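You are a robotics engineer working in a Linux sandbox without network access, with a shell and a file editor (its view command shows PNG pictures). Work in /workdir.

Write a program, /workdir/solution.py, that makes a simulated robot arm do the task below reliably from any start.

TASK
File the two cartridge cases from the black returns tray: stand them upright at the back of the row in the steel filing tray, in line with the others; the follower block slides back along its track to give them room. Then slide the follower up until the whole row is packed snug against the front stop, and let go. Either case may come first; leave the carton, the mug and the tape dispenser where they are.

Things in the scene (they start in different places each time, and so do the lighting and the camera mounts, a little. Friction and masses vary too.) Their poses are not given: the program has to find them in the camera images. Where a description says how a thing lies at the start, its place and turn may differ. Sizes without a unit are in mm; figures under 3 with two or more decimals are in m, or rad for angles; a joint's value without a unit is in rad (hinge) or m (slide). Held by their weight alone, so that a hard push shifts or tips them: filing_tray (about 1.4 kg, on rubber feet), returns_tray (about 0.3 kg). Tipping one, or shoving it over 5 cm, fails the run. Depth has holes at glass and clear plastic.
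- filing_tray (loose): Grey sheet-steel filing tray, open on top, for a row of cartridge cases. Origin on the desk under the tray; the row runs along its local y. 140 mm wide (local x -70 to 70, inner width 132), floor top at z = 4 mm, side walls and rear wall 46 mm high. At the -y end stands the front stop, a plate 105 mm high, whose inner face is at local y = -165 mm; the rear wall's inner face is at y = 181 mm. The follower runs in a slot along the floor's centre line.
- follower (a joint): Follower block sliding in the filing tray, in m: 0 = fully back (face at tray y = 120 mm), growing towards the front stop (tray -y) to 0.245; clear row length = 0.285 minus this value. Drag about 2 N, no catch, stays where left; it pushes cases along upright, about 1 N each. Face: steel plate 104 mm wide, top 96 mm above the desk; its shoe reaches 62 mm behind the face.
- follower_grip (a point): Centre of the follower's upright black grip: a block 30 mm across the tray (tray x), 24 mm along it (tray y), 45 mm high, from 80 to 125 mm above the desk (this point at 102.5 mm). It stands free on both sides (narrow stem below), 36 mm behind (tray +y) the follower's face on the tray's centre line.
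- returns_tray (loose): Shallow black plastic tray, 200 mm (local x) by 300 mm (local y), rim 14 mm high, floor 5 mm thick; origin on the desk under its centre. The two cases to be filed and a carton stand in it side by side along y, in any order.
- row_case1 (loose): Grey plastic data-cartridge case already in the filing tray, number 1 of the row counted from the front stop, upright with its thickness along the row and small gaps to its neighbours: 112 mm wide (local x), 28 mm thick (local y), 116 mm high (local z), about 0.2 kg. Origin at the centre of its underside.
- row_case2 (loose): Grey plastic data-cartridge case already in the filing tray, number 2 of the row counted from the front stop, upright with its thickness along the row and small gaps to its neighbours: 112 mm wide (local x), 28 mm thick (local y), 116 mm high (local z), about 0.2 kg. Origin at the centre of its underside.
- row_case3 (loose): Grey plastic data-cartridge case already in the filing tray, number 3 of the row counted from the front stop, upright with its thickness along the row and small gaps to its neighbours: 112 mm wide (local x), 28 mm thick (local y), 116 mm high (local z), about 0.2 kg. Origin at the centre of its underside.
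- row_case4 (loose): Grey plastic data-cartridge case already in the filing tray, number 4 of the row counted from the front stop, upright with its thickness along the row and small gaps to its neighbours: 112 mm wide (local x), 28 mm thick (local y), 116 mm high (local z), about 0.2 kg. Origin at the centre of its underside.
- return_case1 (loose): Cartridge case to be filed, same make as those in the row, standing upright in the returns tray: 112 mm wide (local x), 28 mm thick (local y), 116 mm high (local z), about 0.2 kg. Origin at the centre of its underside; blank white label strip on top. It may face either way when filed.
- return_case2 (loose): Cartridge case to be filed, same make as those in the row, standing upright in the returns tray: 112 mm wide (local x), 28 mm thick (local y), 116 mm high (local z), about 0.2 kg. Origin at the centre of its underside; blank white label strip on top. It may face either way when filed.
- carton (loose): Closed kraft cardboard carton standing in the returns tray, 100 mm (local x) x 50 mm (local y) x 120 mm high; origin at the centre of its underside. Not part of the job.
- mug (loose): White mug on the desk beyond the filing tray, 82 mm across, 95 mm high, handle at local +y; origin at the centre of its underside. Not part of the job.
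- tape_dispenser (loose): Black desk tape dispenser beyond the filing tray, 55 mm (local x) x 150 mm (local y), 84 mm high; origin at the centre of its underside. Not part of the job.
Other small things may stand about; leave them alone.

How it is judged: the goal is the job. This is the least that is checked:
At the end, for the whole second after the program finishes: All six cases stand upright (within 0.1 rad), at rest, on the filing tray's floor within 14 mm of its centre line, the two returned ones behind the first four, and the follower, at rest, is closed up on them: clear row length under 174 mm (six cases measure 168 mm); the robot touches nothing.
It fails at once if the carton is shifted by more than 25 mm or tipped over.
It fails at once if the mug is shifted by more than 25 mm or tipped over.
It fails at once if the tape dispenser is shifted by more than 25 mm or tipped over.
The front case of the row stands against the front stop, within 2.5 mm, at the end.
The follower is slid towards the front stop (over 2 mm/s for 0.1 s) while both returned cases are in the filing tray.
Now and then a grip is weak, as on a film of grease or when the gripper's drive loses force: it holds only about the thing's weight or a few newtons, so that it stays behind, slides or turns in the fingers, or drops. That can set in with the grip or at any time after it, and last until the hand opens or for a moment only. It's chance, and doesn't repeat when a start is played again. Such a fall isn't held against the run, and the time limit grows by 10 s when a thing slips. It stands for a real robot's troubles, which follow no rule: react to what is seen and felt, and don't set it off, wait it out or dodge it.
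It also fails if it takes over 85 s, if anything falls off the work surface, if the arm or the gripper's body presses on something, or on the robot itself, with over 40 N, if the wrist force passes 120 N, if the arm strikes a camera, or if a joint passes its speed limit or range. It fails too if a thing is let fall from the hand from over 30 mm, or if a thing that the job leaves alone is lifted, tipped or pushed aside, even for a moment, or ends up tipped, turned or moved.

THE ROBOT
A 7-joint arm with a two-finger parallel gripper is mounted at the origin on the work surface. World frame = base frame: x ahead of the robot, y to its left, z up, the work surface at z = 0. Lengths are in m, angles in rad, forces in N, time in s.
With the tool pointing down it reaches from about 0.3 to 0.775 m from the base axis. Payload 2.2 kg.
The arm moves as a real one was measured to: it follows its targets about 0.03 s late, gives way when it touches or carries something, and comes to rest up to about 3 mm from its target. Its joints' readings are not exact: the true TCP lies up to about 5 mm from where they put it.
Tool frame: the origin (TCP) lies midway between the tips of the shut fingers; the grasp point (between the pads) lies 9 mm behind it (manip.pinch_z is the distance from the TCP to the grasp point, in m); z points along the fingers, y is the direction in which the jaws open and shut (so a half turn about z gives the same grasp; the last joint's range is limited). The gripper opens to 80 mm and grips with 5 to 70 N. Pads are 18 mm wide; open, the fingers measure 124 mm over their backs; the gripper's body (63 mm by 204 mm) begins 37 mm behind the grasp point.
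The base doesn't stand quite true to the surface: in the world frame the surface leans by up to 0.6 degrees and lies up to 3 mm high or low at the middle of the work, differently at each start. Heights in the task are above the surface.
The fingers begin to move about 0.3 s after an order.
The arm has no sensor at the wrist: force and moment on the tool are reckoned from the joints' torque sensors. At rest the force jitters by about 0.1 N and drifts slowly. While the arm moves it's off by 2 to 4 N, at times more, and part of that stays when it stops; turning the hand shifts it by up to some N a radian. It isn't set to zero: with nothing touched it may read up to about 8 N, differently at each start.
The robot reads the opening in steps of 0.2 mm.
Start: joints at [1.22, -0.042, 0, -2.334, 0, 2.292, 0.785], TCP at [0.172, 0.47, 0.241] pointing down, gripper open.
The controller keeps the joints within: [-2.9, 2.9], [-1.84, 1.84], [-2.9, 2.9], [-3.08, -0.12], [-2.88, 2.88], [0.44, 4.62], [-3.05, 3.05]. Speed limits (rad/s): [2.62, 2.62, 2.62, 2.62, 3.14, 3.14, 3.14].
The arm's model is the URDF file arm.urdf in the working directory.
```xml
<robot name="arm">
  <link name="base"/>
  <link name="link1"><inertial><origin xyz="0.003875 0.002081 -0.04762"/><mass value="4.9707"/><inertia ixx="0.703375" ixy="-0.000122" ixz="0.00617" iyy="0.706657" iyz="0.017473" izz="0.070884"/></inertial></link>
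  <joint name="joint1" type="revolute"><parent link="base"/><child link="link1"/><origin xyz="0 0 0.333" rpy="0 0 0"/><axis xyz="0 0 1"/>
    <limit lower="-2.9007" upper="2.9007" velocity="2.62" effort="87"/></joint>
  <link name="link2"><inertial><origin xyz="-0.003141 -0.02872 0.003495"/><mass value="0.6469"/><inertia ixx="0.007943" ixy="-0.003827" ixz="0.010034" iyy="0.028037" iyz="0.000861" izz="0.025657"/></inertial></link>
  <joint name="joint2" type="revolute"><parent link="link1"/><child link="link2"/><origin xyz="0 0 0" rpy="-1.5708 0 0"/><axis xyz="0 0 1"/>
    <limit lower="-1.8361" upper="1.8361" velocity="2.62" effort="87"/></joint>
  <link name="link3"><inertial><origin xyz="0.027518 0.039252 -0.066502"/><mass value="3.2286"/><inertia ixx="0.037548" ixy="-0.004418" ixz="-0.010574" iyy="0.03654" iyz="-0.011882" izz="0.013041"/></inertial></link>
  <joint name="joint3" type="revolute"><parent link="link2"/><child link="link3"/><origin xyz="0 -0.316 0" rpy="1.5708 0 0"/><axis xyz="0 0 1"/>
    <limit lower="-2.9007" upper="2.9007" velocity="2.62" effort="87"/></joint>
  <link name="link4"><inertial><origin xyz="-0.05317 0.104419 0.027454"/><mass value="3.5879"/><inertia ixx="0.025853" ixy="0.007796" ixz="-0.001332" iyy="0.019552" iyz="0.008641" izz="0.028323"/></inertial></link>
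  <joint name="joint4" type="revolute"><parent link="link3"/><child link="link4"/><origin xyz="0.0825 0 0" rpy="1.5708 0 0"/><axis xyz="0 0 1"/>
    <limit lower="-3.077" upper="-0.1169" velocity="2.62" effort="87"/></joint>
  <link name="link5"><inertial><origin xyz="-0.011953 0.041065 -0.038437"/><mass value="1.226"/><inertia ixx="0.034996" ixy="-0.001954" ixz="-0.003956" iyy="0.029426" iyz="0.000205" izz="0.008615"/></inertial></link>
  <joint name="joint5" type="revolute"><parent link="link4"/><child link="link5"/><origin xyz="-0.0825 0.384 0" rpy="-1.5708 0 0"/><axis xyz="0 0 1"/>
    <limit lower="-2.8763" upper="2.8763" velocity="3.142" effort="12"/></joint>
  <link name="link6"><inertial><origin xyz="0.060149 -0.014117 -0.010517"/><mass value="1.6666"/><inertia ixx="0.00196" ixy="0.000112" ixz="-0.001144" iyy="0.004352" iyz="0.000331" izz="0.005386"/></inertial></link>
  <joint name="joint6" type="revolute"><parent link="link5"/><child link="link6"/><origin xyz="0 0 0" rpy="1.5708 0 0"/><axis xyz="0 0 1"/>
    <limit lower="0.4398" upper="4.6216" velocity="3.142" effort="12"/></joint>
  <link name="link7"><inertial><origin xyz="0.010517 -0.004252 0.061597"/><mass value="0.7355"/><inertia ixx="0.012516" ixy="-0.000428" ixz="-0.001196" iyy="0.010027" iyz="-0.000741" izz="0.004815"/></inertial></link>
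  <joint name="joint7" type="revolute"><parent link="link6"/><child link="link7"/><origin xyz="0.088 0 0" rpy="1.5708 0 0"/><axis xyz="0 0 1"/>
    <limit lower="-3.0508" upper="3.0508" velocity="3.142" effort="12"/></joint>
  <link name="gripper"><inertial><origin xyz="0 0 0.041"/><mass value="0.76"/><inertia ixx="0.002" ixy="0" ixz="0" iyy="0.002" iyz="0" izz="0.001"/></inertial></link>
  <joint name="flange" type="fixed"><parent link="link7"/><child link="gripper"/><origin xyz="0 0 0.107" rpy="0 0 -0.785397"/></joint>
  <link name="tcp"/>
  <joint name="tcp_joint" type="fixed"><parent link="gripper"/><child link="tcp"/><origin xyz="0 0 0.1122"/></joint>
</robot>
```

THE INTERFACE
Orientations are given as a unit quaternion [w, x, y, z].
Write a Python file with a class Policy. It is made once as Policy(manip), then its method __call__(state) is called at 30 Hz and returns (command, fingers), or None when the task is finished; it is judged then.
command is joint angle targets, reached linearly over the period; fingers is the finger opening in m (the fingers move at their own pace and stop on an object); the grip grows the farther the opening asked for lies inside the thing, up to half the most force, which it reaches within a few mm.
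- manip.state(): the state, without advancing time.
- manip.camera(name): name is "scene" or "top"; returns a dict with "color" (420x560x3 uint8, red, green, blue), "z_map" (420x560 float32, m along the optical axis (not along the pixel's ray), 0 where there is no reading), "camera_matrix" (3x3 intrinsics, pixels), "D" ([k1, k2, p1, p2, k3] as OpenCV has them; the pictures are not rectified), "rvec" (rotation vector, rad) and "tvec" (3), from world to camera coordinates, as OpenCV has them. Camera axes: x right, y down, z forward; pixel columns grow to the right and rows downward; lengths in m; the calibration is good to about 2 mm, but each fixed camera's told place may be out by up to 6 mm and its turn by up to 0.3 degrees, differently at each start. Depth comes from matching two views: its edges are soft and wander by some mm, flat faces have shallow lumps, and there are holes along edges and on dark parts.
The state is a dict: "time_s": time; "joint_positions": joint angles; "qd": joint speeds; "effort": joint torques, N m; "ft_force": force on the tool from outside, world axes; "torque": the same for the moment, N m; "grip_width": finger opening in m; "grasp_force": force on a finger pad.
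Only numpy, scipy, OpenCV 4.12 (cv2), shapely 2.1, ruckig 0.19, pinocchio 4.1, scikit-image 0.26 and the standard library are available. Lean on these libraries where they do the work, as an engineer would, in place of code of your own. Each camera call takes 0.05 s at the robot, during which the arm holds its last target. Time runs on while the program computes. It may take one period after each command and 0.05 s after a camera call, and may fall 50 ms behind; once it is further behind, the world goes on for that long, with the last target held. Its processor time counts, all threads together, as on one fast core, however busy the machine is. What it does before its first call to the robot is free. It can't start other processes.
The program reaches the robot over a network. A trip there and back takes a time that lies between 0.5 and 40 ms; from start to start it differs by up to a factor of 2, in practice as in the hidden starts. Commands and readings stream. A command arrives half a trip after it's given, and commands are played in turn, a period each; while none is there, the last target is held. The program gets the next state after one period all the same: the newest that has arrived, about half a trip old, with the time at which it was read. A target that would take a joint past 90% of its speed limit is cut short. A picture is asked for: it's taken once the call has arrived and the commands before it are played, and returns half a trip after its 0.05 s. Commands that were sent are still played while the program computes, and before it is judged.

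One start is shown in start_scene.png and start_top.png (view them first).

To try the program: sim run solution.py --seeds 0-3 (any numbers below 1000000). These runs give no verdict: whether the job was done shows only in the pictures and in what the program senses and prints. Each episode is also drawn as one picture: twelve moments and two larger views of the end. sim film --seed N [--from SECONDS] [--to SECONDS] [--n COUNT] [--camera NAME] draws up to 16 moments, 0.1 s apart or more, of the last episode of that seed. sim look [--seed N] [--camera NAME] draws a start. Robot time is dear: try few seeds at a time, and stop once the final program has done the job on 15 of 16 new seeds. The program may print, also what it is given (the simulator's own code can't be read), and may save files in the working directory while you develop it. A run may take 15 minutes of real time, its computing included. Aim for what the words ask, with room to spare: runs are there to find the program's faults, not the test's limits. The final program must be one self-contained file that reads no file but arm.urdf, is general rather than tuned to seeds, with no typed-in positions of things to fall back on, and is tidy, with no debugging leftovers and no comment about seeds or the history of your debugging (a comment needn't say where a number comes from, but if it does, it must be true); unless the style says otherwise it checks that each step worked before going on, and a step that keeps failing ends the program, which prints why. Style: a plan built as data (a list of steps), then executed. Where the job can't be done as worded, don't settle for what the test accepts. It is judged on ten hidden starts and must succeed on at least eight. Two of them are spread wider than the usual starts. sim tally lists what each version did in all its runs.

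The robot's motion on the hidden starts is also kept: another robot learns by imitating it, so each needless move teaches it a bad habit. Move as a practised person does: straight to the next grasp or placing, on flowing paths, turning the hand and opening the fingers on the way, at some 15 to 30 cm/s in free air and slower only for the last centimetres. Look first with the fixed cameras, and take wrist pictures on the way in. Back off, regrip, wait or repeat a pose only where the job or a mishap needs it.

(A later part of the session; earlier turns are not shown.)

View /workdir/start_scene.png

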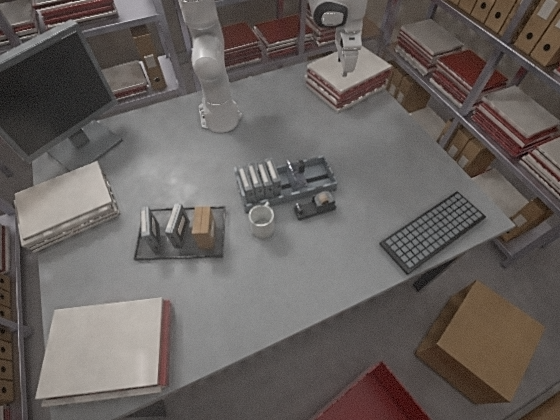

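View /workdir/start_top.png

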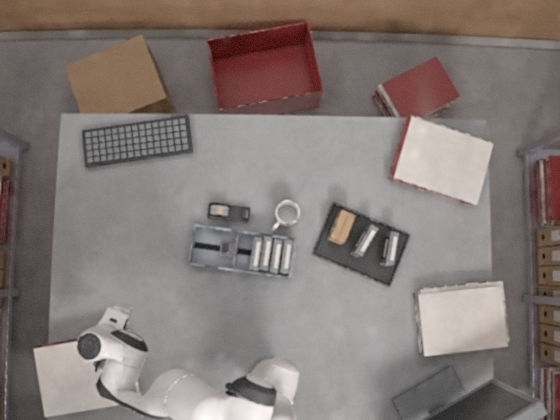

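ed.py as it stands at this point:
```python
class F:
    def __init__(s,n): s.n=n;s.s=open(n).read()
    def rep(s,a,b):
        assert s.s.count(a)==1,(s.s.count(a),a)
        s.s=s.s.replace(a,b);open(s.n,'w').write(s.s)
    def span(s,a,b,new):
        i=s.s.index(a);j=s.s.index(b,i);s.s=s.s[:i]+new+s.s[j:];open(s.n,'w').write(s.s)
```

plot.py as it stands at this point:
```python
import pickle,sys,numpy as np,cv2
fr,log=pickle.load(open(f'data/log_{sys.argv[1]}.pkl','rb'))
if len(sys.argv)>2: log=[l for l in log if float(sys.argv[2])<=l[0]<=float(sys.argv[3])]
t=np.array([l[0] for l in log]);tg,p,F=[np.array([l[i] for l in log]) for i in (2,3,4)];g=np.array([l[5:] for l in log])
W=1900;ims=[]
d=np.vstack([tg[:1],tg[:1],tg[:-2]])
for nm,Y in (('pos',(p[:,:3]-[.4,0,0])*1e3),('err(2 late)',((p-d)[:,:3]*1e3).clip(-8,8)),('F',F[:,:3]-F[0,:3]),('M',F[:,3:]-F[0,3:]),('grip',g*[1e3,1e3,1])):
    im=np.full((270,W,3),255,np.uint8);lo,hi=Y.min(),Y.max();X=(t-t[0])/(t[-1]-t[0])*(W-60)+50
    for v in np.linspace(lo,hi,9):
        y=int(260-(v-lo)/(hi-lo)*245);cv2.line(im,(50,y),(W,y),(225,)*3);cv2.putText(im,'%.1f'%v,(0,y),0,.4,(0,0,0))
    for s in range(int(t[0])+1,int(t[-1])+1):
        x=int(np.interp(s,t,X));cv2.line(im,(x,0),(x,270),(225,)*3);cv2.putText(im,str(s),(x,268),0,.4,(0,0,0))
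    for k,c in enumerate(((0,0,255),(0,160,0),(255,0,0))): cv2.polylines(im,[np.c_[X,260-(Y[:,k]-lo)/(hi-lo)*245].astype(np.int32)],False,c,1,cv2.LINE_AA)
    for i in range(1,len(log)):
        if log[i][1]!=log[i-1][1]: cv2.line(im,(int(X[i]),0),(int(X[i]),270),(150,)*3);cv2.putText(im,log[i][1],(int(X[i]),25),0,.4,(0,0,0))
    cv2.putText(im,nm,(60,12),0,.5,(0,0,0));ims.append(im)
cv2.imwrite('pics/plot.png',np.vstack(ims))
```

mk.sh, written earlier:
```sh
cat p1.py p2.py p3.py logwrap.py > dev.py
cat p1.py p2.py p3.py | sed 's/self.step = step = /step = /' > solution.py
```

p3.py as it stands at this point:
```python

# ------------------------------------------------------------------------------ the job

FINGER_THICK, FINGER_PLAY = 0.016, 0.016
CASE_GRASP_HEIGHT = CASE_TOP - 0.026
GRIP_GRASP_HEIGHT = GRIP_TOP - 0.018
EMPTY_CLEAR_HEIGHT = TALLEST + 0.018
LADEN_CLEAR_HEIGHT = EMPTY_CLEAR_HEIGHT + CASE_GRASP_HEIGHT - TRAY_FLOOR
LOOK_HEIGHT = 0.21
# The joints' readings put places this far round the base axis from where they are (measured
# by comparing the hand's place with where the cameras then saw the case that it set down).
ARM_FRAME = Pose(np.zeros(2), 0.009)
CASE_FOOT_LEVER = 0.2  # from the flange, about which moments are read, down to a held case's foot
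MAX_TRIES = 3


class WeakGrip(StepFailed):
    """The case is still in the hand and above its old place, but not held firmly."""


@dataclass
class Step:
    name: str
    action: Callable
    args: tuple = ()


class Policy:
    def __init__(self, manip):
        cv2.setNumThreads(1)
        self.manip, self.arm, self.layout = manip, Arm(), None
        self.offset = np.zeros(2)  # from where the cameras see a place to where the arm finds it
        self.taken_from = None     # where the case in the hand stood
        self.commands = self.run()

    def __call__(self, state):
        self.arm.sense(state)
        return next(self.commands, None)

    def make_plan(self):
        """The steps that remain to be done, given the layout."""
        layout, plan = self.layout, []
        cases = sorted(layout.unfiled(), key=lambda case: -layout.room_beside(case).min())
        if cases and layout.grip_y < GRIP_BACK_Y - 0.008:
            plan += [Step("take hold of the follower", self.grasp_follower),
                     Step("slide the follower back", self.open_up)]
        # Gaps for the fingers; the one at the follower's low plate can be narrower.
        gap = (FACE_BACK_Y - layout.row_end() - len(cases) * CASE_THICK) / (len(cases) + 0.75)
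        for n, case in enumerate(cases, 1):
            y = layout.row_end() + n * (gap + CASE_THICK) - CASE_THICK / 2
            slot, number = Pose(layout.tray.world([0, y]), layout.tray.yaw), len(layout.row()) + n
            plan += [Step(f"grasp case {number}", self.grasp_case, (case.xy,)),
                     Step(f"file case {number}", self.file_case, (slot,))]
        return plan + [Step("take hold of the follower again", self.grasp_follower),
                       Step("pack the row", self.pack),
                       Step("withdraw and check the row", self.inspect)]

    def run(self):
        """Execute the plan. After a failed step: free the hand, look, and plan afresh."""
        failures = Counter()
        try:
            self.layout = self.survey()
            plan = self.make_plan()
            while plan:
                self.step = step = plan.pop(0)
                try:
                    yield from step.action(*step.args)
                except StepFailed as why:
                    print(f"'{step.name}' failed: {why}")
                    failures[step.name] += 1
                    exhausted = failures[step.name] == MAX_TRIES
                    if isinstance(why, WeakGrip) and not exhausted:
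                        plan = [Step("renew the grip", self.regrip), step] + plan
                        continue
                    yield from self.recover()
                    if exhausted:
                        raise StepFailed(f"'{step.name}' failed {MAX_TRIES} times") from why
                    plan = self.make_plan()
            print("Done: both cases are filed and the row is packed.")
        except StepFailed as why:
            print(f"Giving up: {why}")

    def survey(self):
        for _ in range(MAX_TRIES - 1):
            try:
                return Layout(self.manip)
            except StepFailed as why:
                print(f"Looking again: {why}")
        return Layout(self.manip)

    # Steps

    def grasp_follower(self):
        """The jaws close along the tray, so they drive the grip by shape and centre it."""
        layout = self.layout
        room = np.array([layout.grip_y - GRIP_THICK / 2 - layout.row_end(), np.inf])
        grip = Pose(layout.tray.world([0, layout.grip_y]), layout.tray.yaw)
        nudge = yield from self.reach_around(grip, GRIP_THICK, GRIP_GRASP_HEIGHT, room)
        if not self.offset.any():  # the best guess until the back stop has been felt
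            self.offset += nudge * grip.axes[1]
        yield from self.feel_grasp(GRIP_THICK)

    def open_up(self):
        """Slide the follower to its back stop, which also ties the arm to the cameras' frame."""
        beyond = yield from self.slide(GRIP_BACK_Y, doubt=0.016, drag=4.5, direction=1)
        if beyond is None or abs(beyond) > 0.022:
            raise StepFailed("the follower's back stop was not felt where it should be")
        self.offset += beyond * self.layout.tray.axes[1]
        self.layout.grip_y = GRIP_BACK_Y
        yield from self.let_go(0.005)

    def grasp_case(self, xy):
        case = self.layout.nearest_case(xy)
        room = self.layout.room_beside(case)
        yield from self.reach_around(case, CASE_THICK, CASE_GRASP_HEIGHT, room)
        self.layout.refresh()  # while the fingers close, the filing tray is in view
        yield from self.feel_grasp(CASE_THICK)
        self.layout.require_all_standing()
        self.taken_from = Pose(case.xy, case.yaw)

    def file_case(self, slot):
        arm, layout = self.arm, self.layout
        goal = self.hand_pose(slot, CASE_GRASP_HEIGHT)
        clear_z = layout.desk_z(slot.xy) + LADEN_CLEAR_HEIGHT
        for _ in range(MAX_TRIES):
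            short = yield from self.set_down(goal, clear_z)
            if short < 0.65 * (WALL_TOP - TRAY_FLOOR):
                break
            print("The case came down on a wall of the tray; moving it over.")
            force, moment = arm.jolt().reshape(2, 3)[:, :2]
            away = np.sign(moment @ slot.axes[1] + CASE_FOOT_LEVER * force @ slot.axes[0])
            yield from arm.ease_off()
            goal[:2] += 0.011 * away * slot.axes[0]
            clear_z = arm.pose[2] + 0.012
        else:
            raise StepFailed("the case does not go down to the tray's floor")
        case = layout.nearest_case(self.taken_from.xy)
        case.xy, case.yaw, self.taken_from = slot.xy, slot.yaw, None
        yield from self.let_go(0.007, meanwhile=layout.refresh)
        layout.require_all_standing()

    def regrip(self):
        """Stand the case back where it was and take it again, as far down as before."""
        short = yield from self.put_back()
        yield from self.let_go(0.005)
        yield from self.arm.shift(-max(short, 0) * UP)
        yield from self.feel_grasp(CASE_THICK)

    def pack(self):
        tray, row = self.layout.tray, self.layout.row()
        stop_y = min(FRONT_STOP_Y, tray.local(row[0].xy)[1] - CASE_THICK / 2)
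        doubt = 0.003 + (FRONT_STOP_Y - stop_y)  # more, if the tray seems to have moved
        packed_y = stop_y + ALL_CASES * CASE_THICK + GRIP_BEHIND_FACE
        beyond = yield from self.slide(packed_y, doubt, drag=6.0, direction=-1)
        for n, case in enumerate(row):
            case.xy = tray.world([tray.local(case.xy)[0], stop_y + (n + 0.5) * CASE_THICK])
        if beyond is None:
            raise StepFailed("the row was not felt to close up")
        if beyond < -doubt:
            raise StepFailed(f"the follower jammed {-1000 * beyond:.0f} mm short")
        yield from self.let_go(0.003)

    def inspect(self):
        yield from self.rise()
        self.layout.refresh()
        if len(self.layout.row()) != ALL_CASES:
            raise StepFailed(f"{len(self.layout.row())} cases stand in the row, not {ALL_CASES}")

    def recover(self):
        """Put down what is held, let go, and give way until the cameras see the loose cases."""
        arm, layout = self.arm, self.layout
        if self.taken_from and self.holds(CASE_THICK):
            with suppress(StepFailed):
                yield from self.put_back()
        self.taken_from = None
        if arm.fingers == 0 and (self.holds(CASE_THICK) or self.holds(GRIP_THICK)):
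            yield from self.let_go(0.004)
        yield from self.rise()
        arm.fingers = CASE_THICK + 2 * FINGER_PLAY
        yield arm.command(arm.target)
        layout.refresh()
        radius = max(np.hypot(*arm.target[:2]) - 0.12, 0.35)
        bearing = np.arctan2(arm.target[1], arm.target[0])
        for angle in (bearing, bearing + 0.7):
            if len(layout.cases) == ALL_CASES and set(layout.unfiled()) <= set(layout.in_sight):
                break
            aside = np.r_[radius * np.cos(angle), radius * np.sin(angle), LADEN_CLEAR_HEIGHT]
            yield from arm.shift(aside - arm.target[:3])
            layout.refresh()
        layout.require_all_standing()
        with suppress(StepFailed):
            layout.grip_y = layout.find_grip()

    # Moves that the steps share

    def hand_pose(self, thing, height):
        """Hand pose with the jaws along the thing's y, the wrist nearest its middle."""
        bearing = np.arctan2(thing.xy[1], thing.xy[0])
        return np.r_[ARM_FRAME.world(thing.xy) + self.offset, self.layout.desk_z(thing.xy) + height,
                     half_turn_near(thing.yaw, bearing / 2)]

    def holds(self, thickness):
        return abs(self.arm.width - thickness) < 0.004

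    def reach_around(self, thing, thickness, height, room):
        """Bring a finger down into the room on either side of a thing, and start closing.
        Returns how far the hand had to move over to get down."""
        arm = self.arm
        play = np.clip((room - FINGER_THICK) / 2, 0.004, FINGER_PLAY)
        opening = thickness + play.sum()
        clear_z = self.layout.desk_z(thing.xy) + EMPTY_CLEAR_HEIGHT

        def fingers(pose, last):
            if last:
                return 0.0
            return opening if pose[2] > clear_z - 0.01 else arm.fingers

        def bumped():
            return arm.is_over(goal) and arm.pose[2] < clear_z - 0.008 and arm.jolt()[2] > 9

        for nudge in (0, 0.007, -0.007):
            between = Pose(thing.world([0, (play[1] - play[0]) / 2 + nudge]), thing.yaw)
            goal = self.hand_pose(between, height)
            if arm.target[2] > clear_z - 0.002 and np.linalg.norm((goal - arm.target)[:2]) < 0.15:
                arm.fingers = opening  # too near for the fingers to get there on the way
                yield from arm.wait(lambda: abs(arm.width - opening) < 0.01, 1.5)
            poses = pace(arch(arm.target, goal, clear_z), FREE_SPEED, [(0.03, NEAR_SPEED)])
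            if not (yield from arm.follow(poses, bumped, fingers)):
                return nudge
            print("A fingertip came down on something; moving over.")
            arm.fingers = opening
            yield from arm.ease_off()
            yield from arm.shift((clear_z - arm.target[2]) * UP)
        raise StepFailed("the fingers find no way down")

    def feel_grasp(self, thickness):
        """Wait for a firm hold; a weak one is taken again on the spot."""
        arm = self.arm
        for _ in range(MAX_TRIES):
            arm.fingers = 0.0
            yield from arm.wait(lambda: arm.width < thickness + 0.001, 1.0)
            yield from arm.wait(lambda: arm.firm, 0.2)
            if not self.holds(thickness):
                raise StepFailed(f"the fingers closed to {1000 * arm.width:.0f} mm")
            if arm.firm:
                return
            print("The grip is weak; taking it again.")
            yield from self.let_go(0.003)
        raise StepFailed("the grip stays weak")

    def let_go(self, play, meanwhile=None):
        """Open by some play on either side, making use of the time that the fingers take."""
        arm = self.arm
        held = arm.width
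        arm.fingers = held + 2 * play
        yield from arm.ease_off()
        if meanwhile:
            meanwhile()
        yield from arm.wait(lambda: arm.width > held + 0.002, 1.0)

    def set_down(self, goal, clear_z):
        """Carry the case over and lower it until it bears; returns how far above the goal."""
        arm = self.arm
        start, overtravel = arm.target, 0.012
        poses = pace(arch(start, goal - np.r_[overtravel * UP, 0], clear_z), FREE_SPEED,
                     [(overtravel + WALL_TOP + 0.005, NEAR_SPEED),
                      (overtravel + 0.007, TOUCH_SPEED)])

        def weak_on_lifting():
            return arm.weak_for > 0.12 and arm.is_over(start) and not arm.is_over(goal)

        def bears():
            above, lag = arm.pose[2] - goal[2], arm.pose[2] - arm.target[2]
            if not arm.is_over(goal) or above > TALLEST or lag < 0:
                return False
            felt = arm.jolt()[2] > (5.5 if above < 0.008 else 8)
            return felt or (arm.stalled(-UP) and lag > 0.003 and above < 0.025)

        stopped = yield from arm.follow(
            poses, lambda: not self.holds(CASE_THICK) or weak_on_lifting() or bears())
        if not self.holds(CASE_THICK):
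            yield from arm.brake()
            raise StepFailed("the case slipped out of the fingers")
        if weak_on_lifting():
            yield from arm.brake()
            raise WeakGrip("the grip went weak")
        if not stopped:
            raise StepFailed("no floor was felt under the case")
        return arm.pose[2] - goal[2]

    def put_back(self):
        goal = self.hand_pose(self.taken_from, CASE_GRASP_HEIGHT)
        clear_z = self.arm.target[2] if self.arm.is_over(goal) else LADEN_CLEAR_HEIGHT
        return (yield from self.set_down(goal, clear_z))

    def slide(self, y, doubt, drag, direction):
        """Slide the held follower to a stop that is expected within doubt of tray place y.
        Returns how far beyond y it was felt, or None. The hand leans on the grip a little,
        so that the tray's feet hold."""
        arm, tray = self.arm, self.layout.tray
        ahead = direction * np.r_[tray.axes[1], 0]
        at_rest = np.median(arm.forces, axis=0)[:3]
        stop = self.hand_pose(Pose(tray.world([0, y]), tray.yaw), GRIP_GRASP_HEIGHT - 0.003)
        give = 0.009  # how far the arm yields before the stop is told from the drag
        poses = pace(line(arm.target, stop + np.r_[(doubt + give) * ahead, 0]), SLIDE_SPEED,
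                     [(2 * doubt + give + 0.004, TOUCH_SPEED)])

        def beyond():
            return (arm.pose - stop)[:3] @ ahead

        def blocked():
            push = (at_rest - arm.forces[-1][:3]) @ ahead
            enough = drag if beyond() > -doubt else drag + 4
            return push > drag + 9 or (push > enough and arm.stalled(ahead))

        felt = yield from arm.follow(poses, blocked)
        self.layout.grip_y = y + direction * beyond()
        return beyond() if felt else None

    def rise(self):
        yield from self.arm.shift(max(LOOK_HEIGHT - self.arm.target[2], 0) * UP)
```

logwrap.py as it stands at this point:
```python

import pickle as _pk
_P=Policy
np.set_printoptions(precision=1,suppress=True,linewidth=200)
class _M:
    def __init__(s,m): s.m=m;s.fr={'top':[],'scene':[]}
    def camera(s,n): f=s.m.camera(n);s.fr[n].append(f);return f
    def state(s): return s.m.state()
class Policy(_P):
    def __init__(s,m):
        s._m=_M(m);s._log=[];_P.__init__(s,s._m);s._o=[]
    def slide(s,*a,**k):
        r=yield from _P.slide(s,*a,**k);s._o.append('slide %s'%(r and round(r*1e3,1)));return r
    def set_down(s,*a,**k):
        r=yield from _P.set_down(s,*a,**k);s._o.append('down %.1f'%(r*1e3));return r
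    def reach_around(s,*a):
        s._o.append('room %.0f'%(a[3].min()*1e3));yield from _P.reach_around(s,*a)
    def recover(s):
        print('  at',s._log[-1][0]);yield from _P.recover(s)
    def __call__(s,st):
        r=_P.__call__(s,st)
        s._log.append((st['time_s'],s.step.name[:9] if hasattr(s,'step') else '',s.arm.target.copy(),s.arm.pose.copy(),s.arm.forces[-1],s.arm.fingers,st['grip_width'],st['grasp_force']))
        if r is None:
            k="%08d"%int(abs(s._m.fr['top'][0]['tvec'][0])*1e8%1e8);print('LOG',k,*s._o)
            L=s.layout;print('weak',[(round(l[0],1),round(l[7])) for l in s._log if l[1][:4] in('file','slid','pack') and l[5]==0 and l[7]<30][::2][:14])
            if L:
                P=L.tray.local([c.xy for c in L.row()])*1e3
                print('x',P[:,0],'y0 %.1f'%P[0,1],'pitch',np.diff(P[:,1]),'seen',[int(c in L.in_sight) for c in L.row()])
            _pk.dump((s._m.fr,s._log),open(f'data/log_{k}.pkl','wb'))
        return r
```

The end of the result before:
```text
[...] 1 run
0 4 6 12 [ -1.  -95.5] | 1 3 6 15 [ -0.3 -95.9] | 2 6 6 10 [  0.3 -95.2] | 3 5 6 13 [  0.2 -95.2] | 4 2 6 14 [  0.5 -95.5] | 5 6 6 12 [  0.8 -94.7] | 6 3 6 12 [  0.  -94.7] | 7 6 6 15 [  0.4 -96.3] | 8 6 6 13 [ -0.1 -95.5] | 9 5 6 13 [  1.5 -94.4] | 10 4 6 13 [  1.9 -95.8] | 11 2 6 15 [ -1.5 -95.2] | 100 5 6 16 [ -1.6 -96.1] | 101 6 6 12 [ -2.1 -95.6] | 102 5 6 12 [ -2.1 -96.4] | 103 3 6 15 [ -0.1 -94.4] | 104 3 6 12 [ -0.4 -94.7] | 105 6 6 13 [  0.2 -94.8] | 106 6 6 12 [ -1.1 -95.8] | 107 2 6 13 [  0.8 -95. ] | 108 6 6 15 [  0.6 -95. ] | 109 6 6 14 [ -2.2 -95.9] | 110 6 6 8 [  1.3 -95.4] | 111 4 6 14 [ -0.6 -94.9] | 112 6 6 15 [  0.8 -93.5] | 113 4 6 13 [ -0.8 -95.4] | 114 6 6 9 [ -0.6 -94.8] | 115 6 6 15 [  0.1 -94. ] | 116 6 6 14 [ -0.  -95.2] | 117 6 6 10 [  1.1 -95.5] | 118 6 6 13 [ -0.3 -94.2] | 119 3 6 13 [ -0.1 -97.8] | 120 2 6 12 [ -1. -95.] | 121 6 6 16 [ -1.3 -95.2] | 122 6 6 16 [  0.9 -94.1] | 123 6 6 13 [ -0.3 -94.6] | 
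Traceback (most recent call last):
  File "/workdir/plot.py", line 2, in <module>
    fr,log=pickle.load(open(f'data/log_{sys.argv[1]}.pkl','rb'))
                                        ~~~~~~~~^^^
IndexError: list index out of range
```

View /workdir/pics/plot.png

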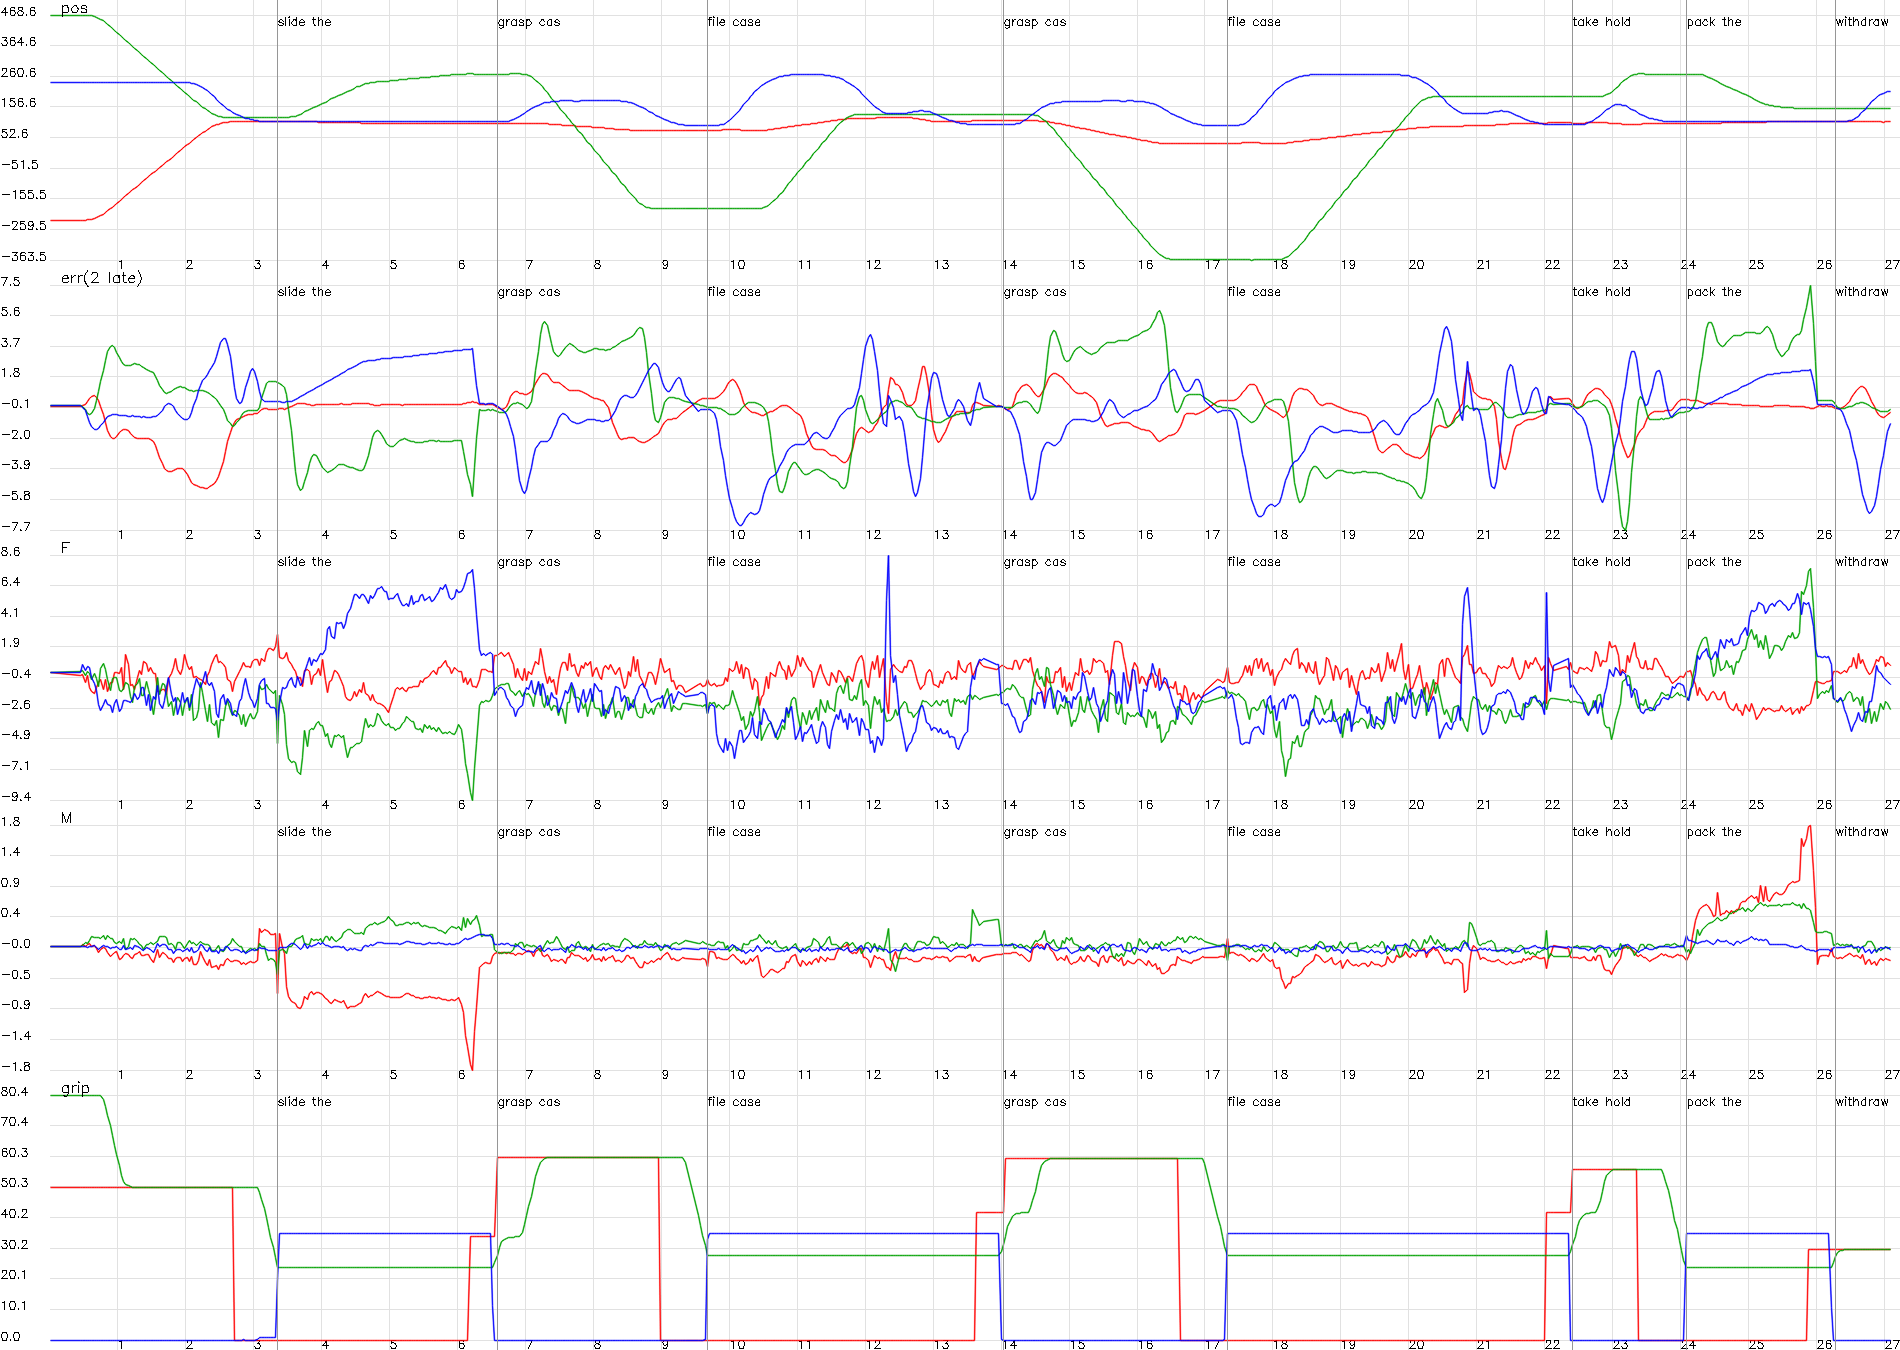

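```bash
cd /workdir; sed -i 's/;yield from _P.reach_around(s,\*a)/;return (yield from _P.reach_around(s,*a))/' logwrap.py
python3 - <<'E'
from ed import F
f=F('p3.py')
f.rep("doubt=0.016","doubt=0.014")
f.rep("        self.taken_from = None     # where","        self.back_stop_felt = False\n        self.taken_from = None     # where")
f.rep("if not self.offset.any():  # the best guess until the back stop has been felt","if not self.back_stop_felt:")
f.rep("        self.layout.grip_y = GRIP_BACK_Y\n","        self.layout.grip_y, self.back_stop_felt = GRIP_BACK_Y, True\n")
f.rep("if cases and layout.grip_y < GRIP_BACK_Y - 0.008:","if cases and (not self.back_stop_felt or layout.grip_y < GRIP_BACK_Y - 0.008):")
E
sh mk.sh; cat dev.py inj2.txt > inj.py; sim run inj.py --seeds 101 | tee out.txt; python3 plot.py $(grep -o 'LOG [0-9]*' out.txt | cut -c5-)
```

```text
seed 101: ran (34.0 s, 0.12 s of it while the program computed)
  peaks (forces smoothed over 0.04 s; joint_speed as a share of its limit): {'wrist_N': 11.49, 'joint_speed': 0.27}
  printed:
    'file case 5' failed: the grip went weak
    'file case 6' failed: the case slipped out of the fingers
      at 20.1917
    Done: both cases are filed and the row is packed.
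    LOG 01467513 room 83 slide 0.3 room 43 down -0.4 down 0.5 room 29 room 29 down 0.9 room 49 slide 0.6
    weak [(9.4, 3), (9.5, 3), (9.6, 3), (9.6, 3), (9.7, 3), (19.9, 17), (20.0, 0), (20.1, 0), (20.1, 0), (20.2, 0), (20.3, 0), (20.3, 0), (20.4, 0), (20.5, 0)]
    x [-2.1 -3.5 -1.5 -1.7 -1.4 -2. ] y0 -157.7 pitch [35.8 27.8 27.9 28.3 27.9] seen [1, 1, 1, 1, 1, 1]
seed 101 drawn, picture: /workdir/pics/film_51_101.png
1 run
```

```bash
cd /workdir; awk 'length>100' solution.py; sim run solution.py --seeds 200-207 | tee f1.txt
```

```text
seed 200: ran (26.95 s, 0.12 s of it while the program computed)
  peaks (forces smoothed over 0.04 s; joint_speed as a share of its limit): {'wrist_N': 11.56, 'joint_speed': 0.26}
  printed:
    Done: both cases are filed and the row is packed.
seed 201: ran (25.61 s, 0.1 s of it while the program computed)
  peaks (forces smoothed over 0.04 s; joint_speed as a share of its limit): {'wrist_N': 11.84, 'joint_speed': 0.41}
  printed:
    Done: both cases are filed and the row is packed.
seed 202: ran (25.8 s, 0.12 s of it while the program computed)
  peaks (forces smoothed over 0.04 s; joint_speed as a share of its limit): {'wrist_N': 10.78, 'joint_speed': 0.26}
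  printed:
    Done: both cases are filed and the row is packed.
seed 203: ran (25.99 s, 0.12 s of it while the program computed)
  peaks (forces smoothed over 0.04 s; joint_speed as a share of its limit): {'wrist_N': 12.71, 'joint_speed': 0.32}
  printed:
    Done: both cases are filed and the row is packed.
seed 204: ran (26.29 s, 0.13 s of it while the program computed)
  peaks (forces smoothed over 0.04 s; joint_speed as a share of its limit): {'wrist_N': 12.52, 'joint_speed': 0.28}
  printed:
    Done: both cases are filed and the row is packed.
seed 205: ran (26.57 s, 0.13 s of it while the program computed)
  peaks (forces smoothed over 0.04 s; joint_speed as a share of its limit): {'wrist_N': 11.32, 'joint_speed': 0.27}
  printed:
    Done: both cases are filed and the row is packed.
seed 206: ran (26.05 s, 0.17 s of it while the program computed)
  peaks (forces smoothed over 0.04 s; joint_speed as a share of its limit): {'wrist_N': 11.5, 'joint_speed': 0.27}
  printed:
    Done: both cases are filed and the row is packed.
seed 207: ran (27.16 s, 0.12 s of it while the program computed)
  peaks (forces smoothed over 0.04 s; joint_speed as a share of its limit): {'wrist_N': 14.15, 'joint_speed': 0.33}
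  printed:
    Done: both cases are filed and the row is packed.
seed 200 drawn, picture: /workdir/pics/film_59_200.png
seed 201 drawn, picture: /workdir/pics/film_59_201.png
seed 202 drawn, picture: /workdir/pics/film_59_202.png
seed 203 drawn, picture: /workdir/pics/film_59_203.png
seed 204 drawn, picture: /workdir/pics/film_59_204.png
seed 205 drawn, picture: /workdir/pics/film_59_205.png
seed 206 drawn, picture: /workdir/pics/film_59_206.png
seed 207 drawn, picture: /workdir/pics/film_59_207.png
8 run
```

```bash
cd /workdir; sim run solution.py --seeds 208-215 | tee f2.txt | grep -v drawn
python3 - <<'E'
import cv2,re,numpy as np
for n in (1,2):
    t=[]
    for p in re.findall(r'/workdir/\S+png',open(f'f{n}.txt').read()):
        im=cv2.imread(p)[-450:,600:][110:320,90:450]
        im=cv2.resize(im,None,fx=2.2,fy=2.2,interpolation=cv2.INTER_CUBIC);cv2.putText(im,p[-7:-4],(5,25),0,.9,(0,255,255),2);t.append(im)
    cv2.imwrite(f'pics/end{n}.jpg',np.vstack([np.hstack(t[i:i+2]) for i in range(0,8,2)]))
E
sim tally | tail -12
```

View /workdir/pics/end1.jpg

View /workdir/pics/end2.jpg

```text
seed 208: ran (27.02 s, 0.12 s of it while the program computed)
  peaks (forces smoothed over 0.04 s; joint_speed as a share of its limit): {'wrist_N': 11.24, 'joint_speed': 0.25}
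  printed:
    Done: both cases are filed and the row is packed.
seed 209: ran (26.15 s, 0.13 s of it while the program computed)
  peaks (forces smoothed over 0.04 s; joint_speed as a share of its limit): {'wrist_N': 12.53, 'joint_speed': 0.28}
  printed:
    Done: both cases are filed and the row is packed.
seed 210: ran (27.22 s, 0.12 s of it while the program computed)
  peaks (forces smoothed over 0.04 s; joint_speed as a share of its limit): {'wrist_N': 11.51, 'joint_speed': 0.27}
  printed:
    Done: both cases are filed and the row is packed.
seed 211: ran (26.6 s, 0.11 s of it while the program computed)
  peaks (forces smoothed over 0.04 s; joint_speed as a share of its limit): {'wrist_N': 11.79, 'joint_speed': 0.28}
  printed:
    Done: both cases are filed and the row is packed.
seed 212: ran (27.91 s, 0.15 s of it while the program computed)
  peaks (forces smoothed over 0.04 s; joint_speed as a share of its limit): {'wrist_N': 10.99, 'joint_speed': 0.23}
  printed:
    Done: both cases are filed and the row is packed.
seed 213: ran (26.22 s, 0.15 s of it while the program computed)
  peaks (forces smoothed over 0.04 s; joint_speed as a share of its limit): {'wrist_N': 10.89, 'joint_speed': 0.23}
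  printed:
    Done: both cases are filed and the row is packed.
seed 214: ran (26.07 s, 0.12 s of it while the program computed)
  peaks (forces smoothed over 0.04 s; joint_speed as a share of its limit): {'wrist_N': 15.15, 'joint_speed': 0.38}
  printed:
    Done: both cases are filed and the row is packed.
seed 215: ran (25.19 s, 0.14 s of it while the program computed)
  peaks (forces smoothed over 0.04 s; joint_speed as a share of its limit): {'wrist_N': 11.82, 'joint_speed': 0.25}
  printed:
    Done: both cases are filed and the row is packed.
8 run
version 2, dev.py: 1 runs, on seeds 0; peak wrist force 12 N, highest fall 0 mm, largest shift of a thing to be left alone 0 mm
version 3, dev.py: 3 runs, on seeds 1-3; peak wrist force 12 N, highest fall 0 mm, largest shift of a thing to be left alone 0 mm
version 4, dev.py: 8 runs, on seeds 4-11; peak wrist force 13 N, highest fall 1 mm, largest shift of a thing to be left alone 0 mm
version 5, grab.py: 24 runs, on seeds 100-123; peak wrist force 0 N, highest fall 0 mm, largest shift of a thing to be left alone 0 mm
version 6, inj.py: 1 runs, on seeds 3; peak wrist force 0 N, highest fall 0 mm, largest shift of a thing to be left alone 0 mm
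version 7, dev.py: 1 runs, on seeds 10; peak wrist force 0 N, highest fall 0 mm, largest shift of a thing to be left alone 0 mm
version 8, inj.py: 1 runs, on seeds 3; peak wrist force 12 N, highest fall 0 mm, largest shift of a thing to be left alone 0 mm
version 9, dev.py: 1 runs, on seeds 10; peak wrist force 13 N, highest fall 0 mm, largest shift of a thing to be left alone 0 mm
version 10, inj.py: 1 runs, on seeds 101; peak wrist force 22 N, highest fall 0 mm, largest shift of a thing to be left alone 0 mm
version 11, inj.py: 1 runs, on seeds 101; peak wrist force 1 N, highest fall 0 mm, largest shift of a thing to be left alone 0 mm
version 12, inj.py: 1 runs, on seeds 101; peak wrist force 12 N, highest fall 0 mm, largest shift of a thing to be left alone 0 mm
version 13, solution.py as it stands: 16 runs, on seeds 200-215; peak wrist force 15 N, highest fall 0 mm, largest shift of a thing to be left alone 0 mm
```

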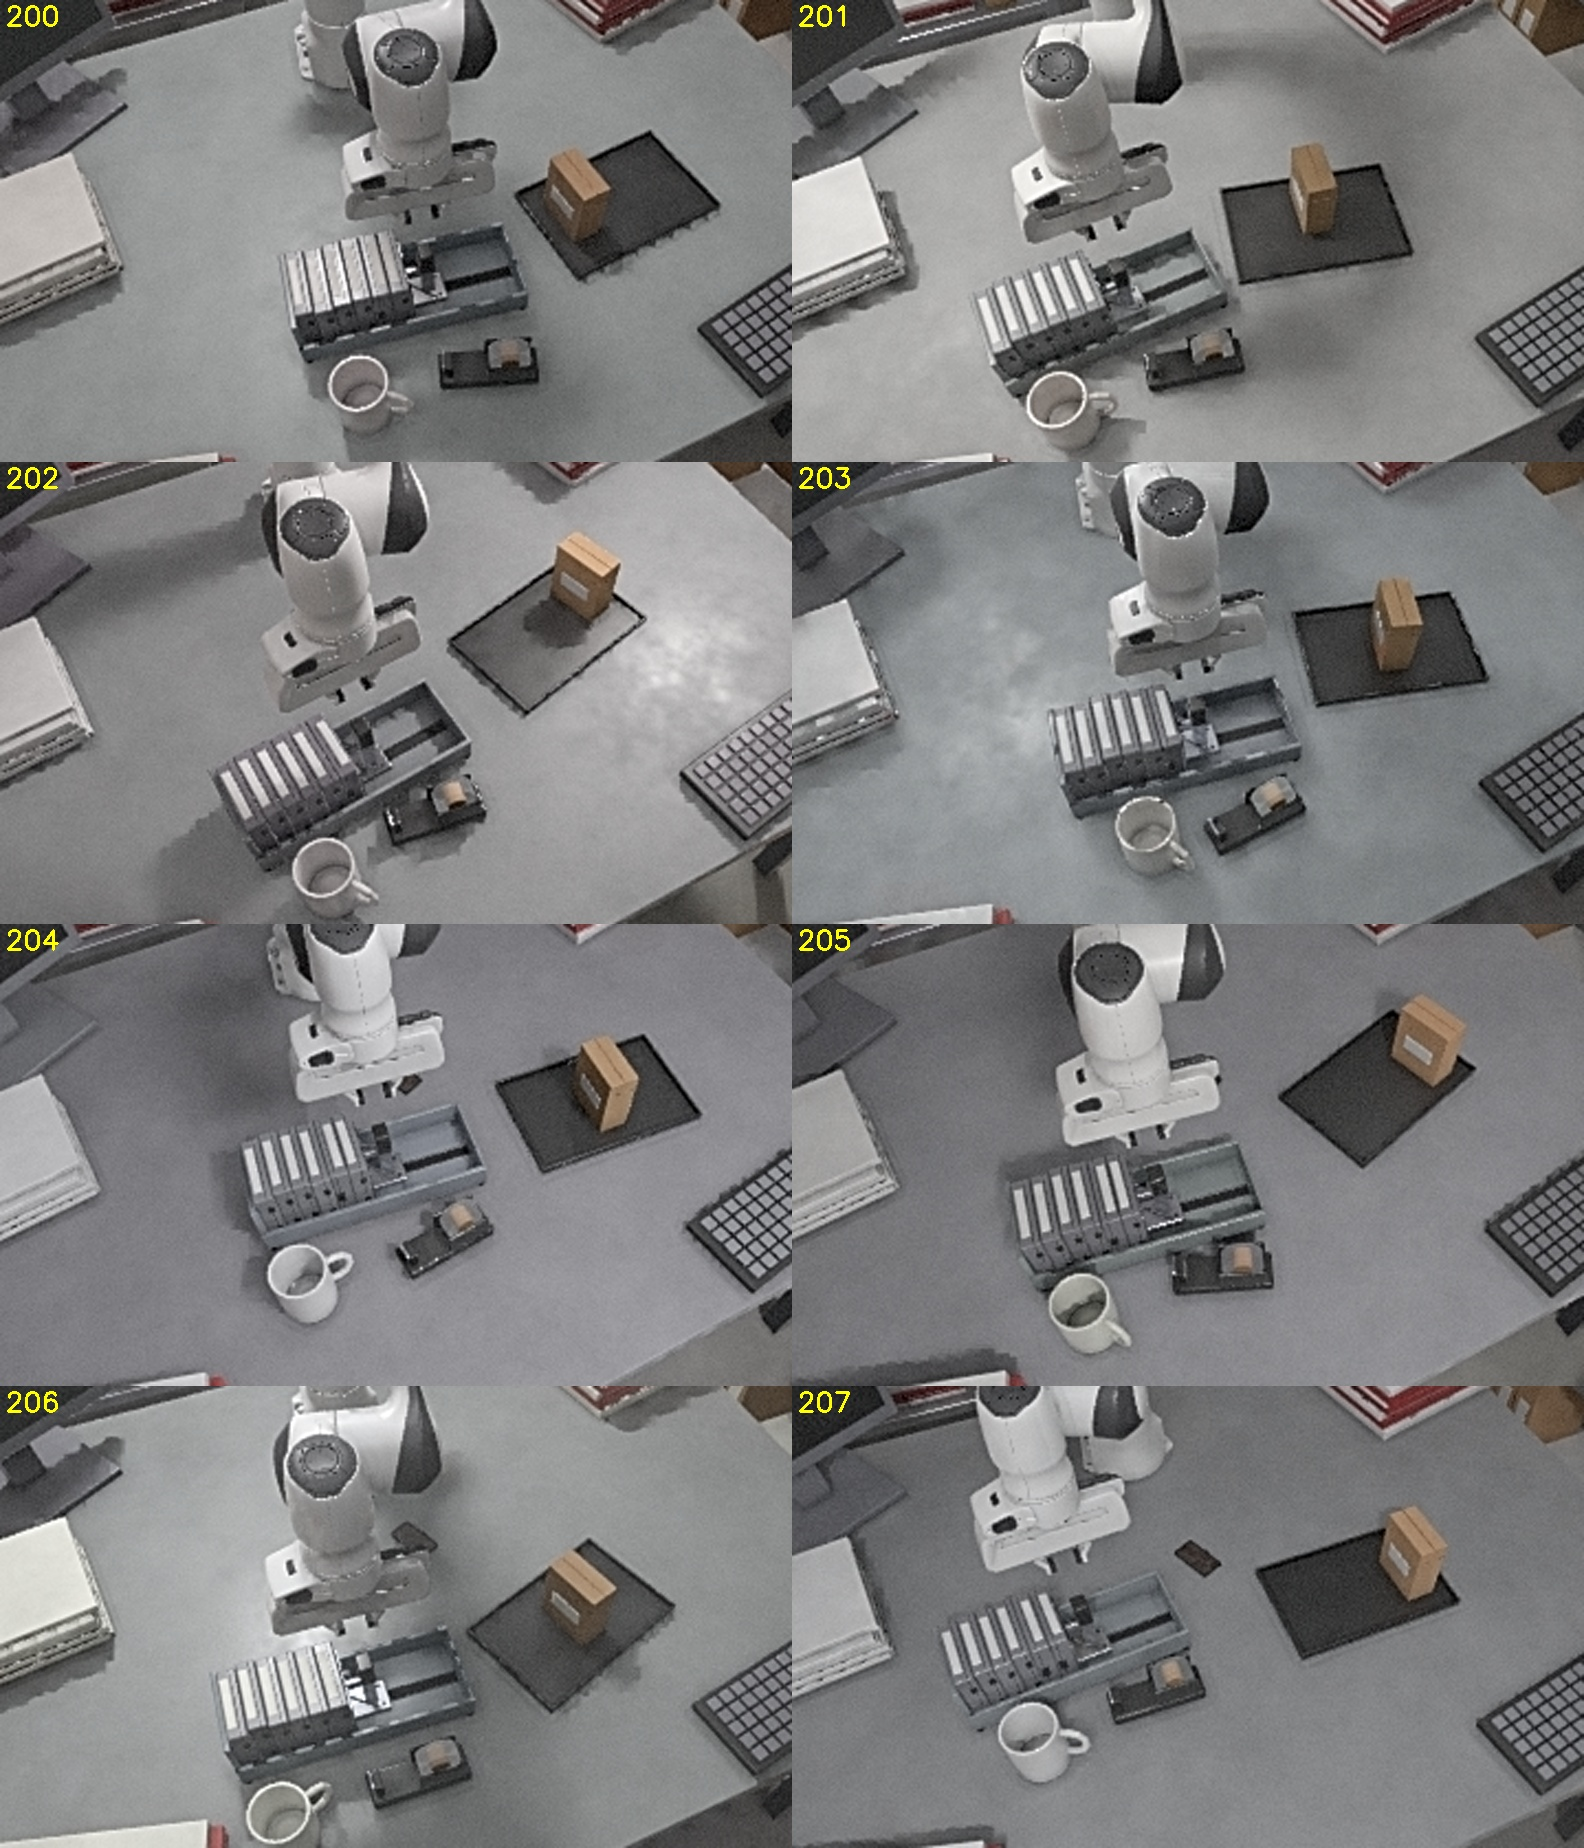

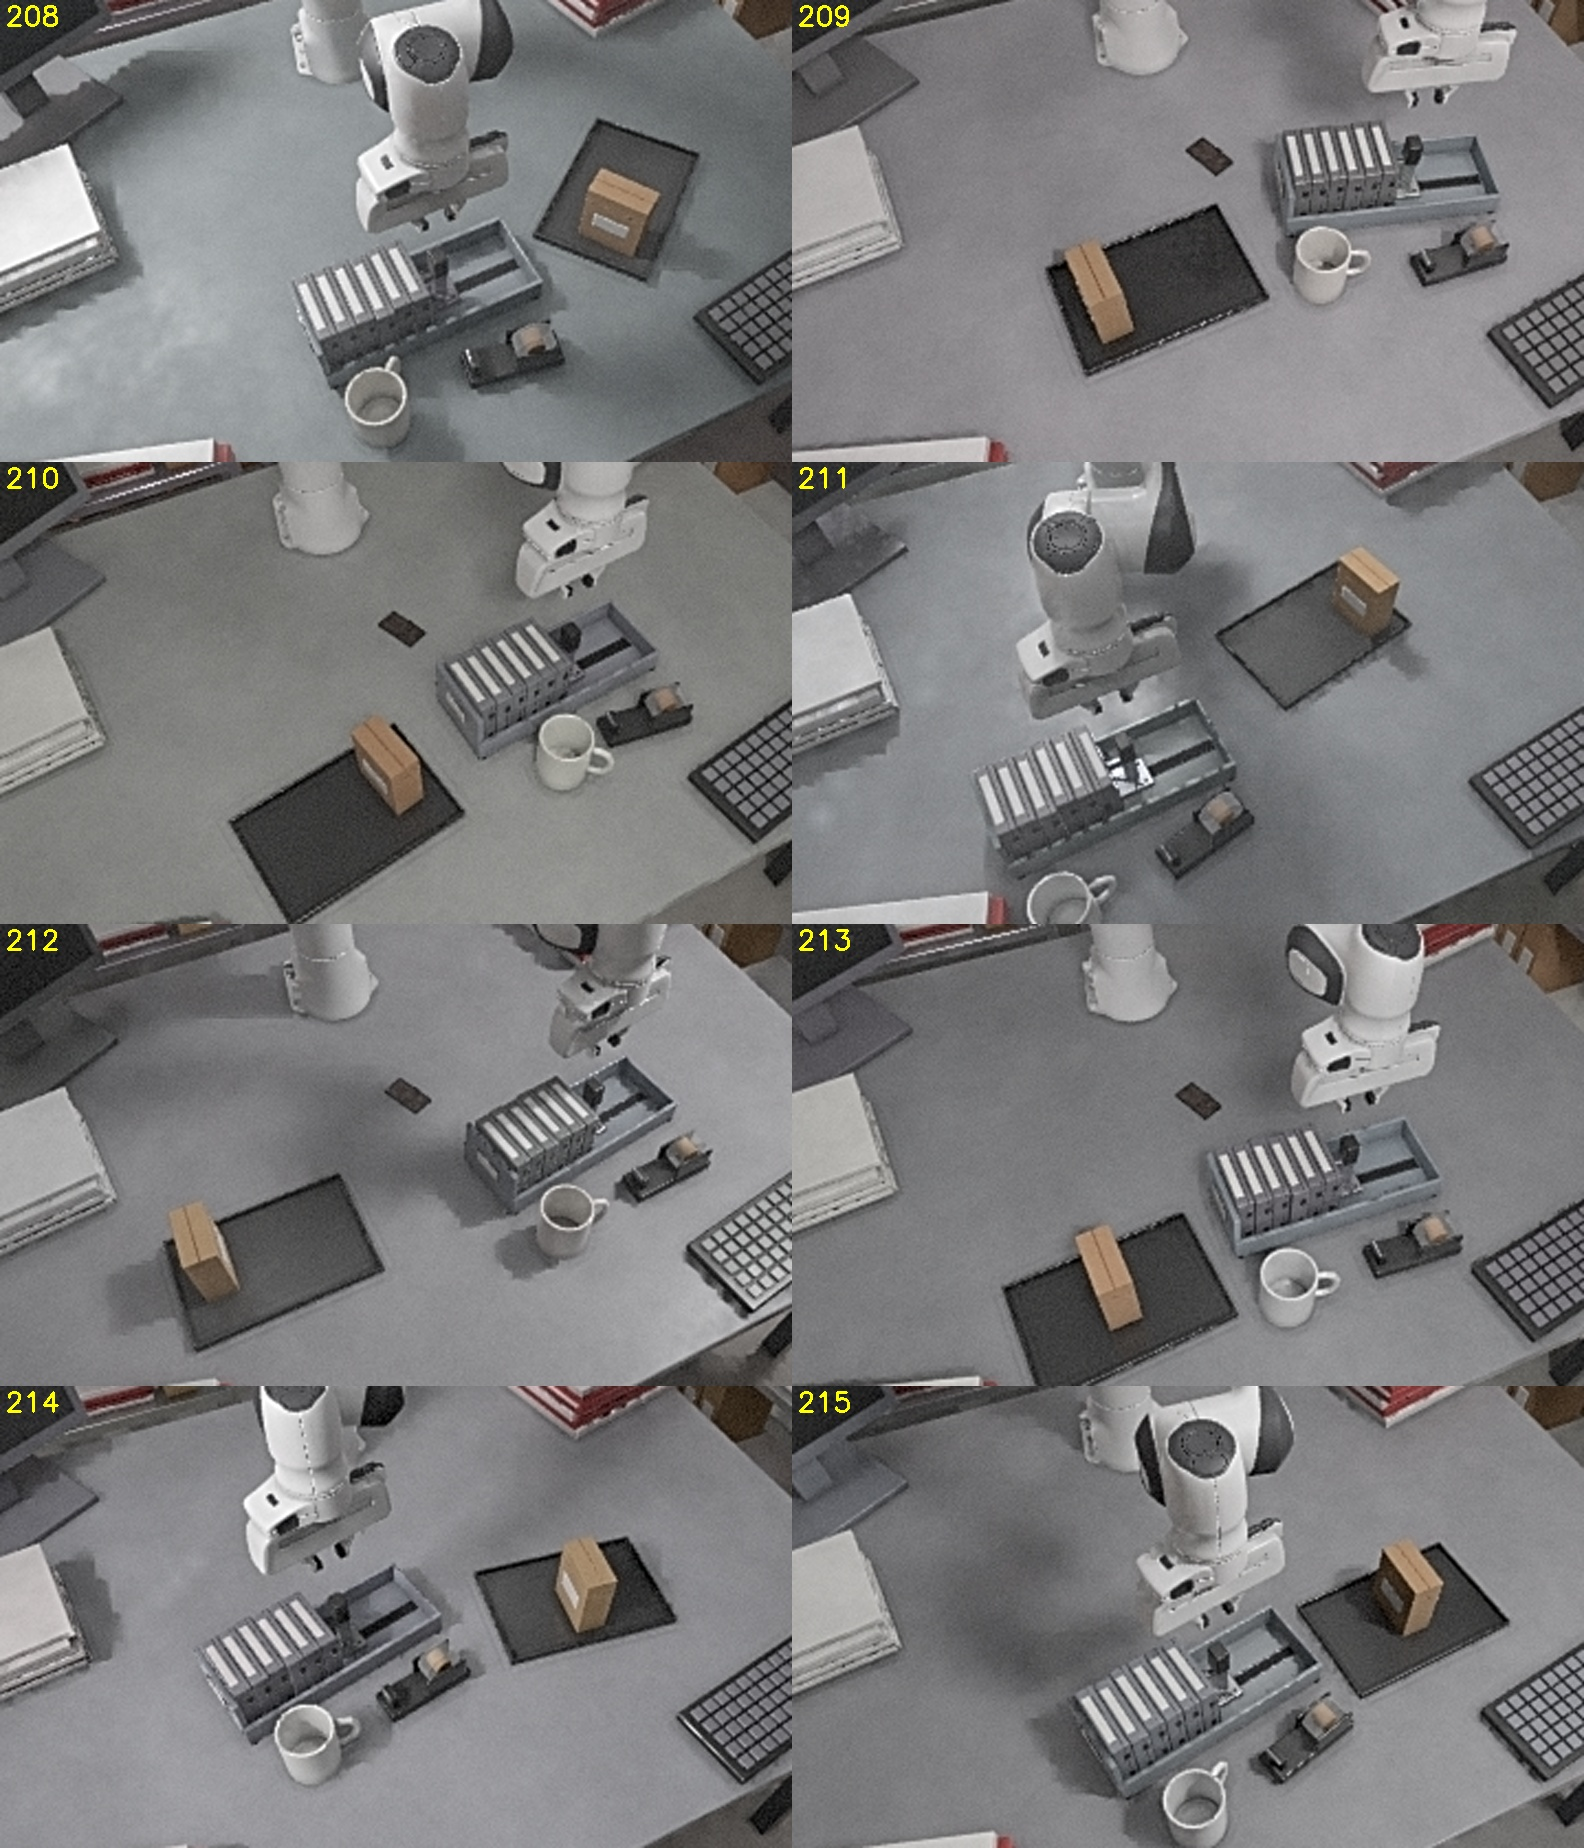

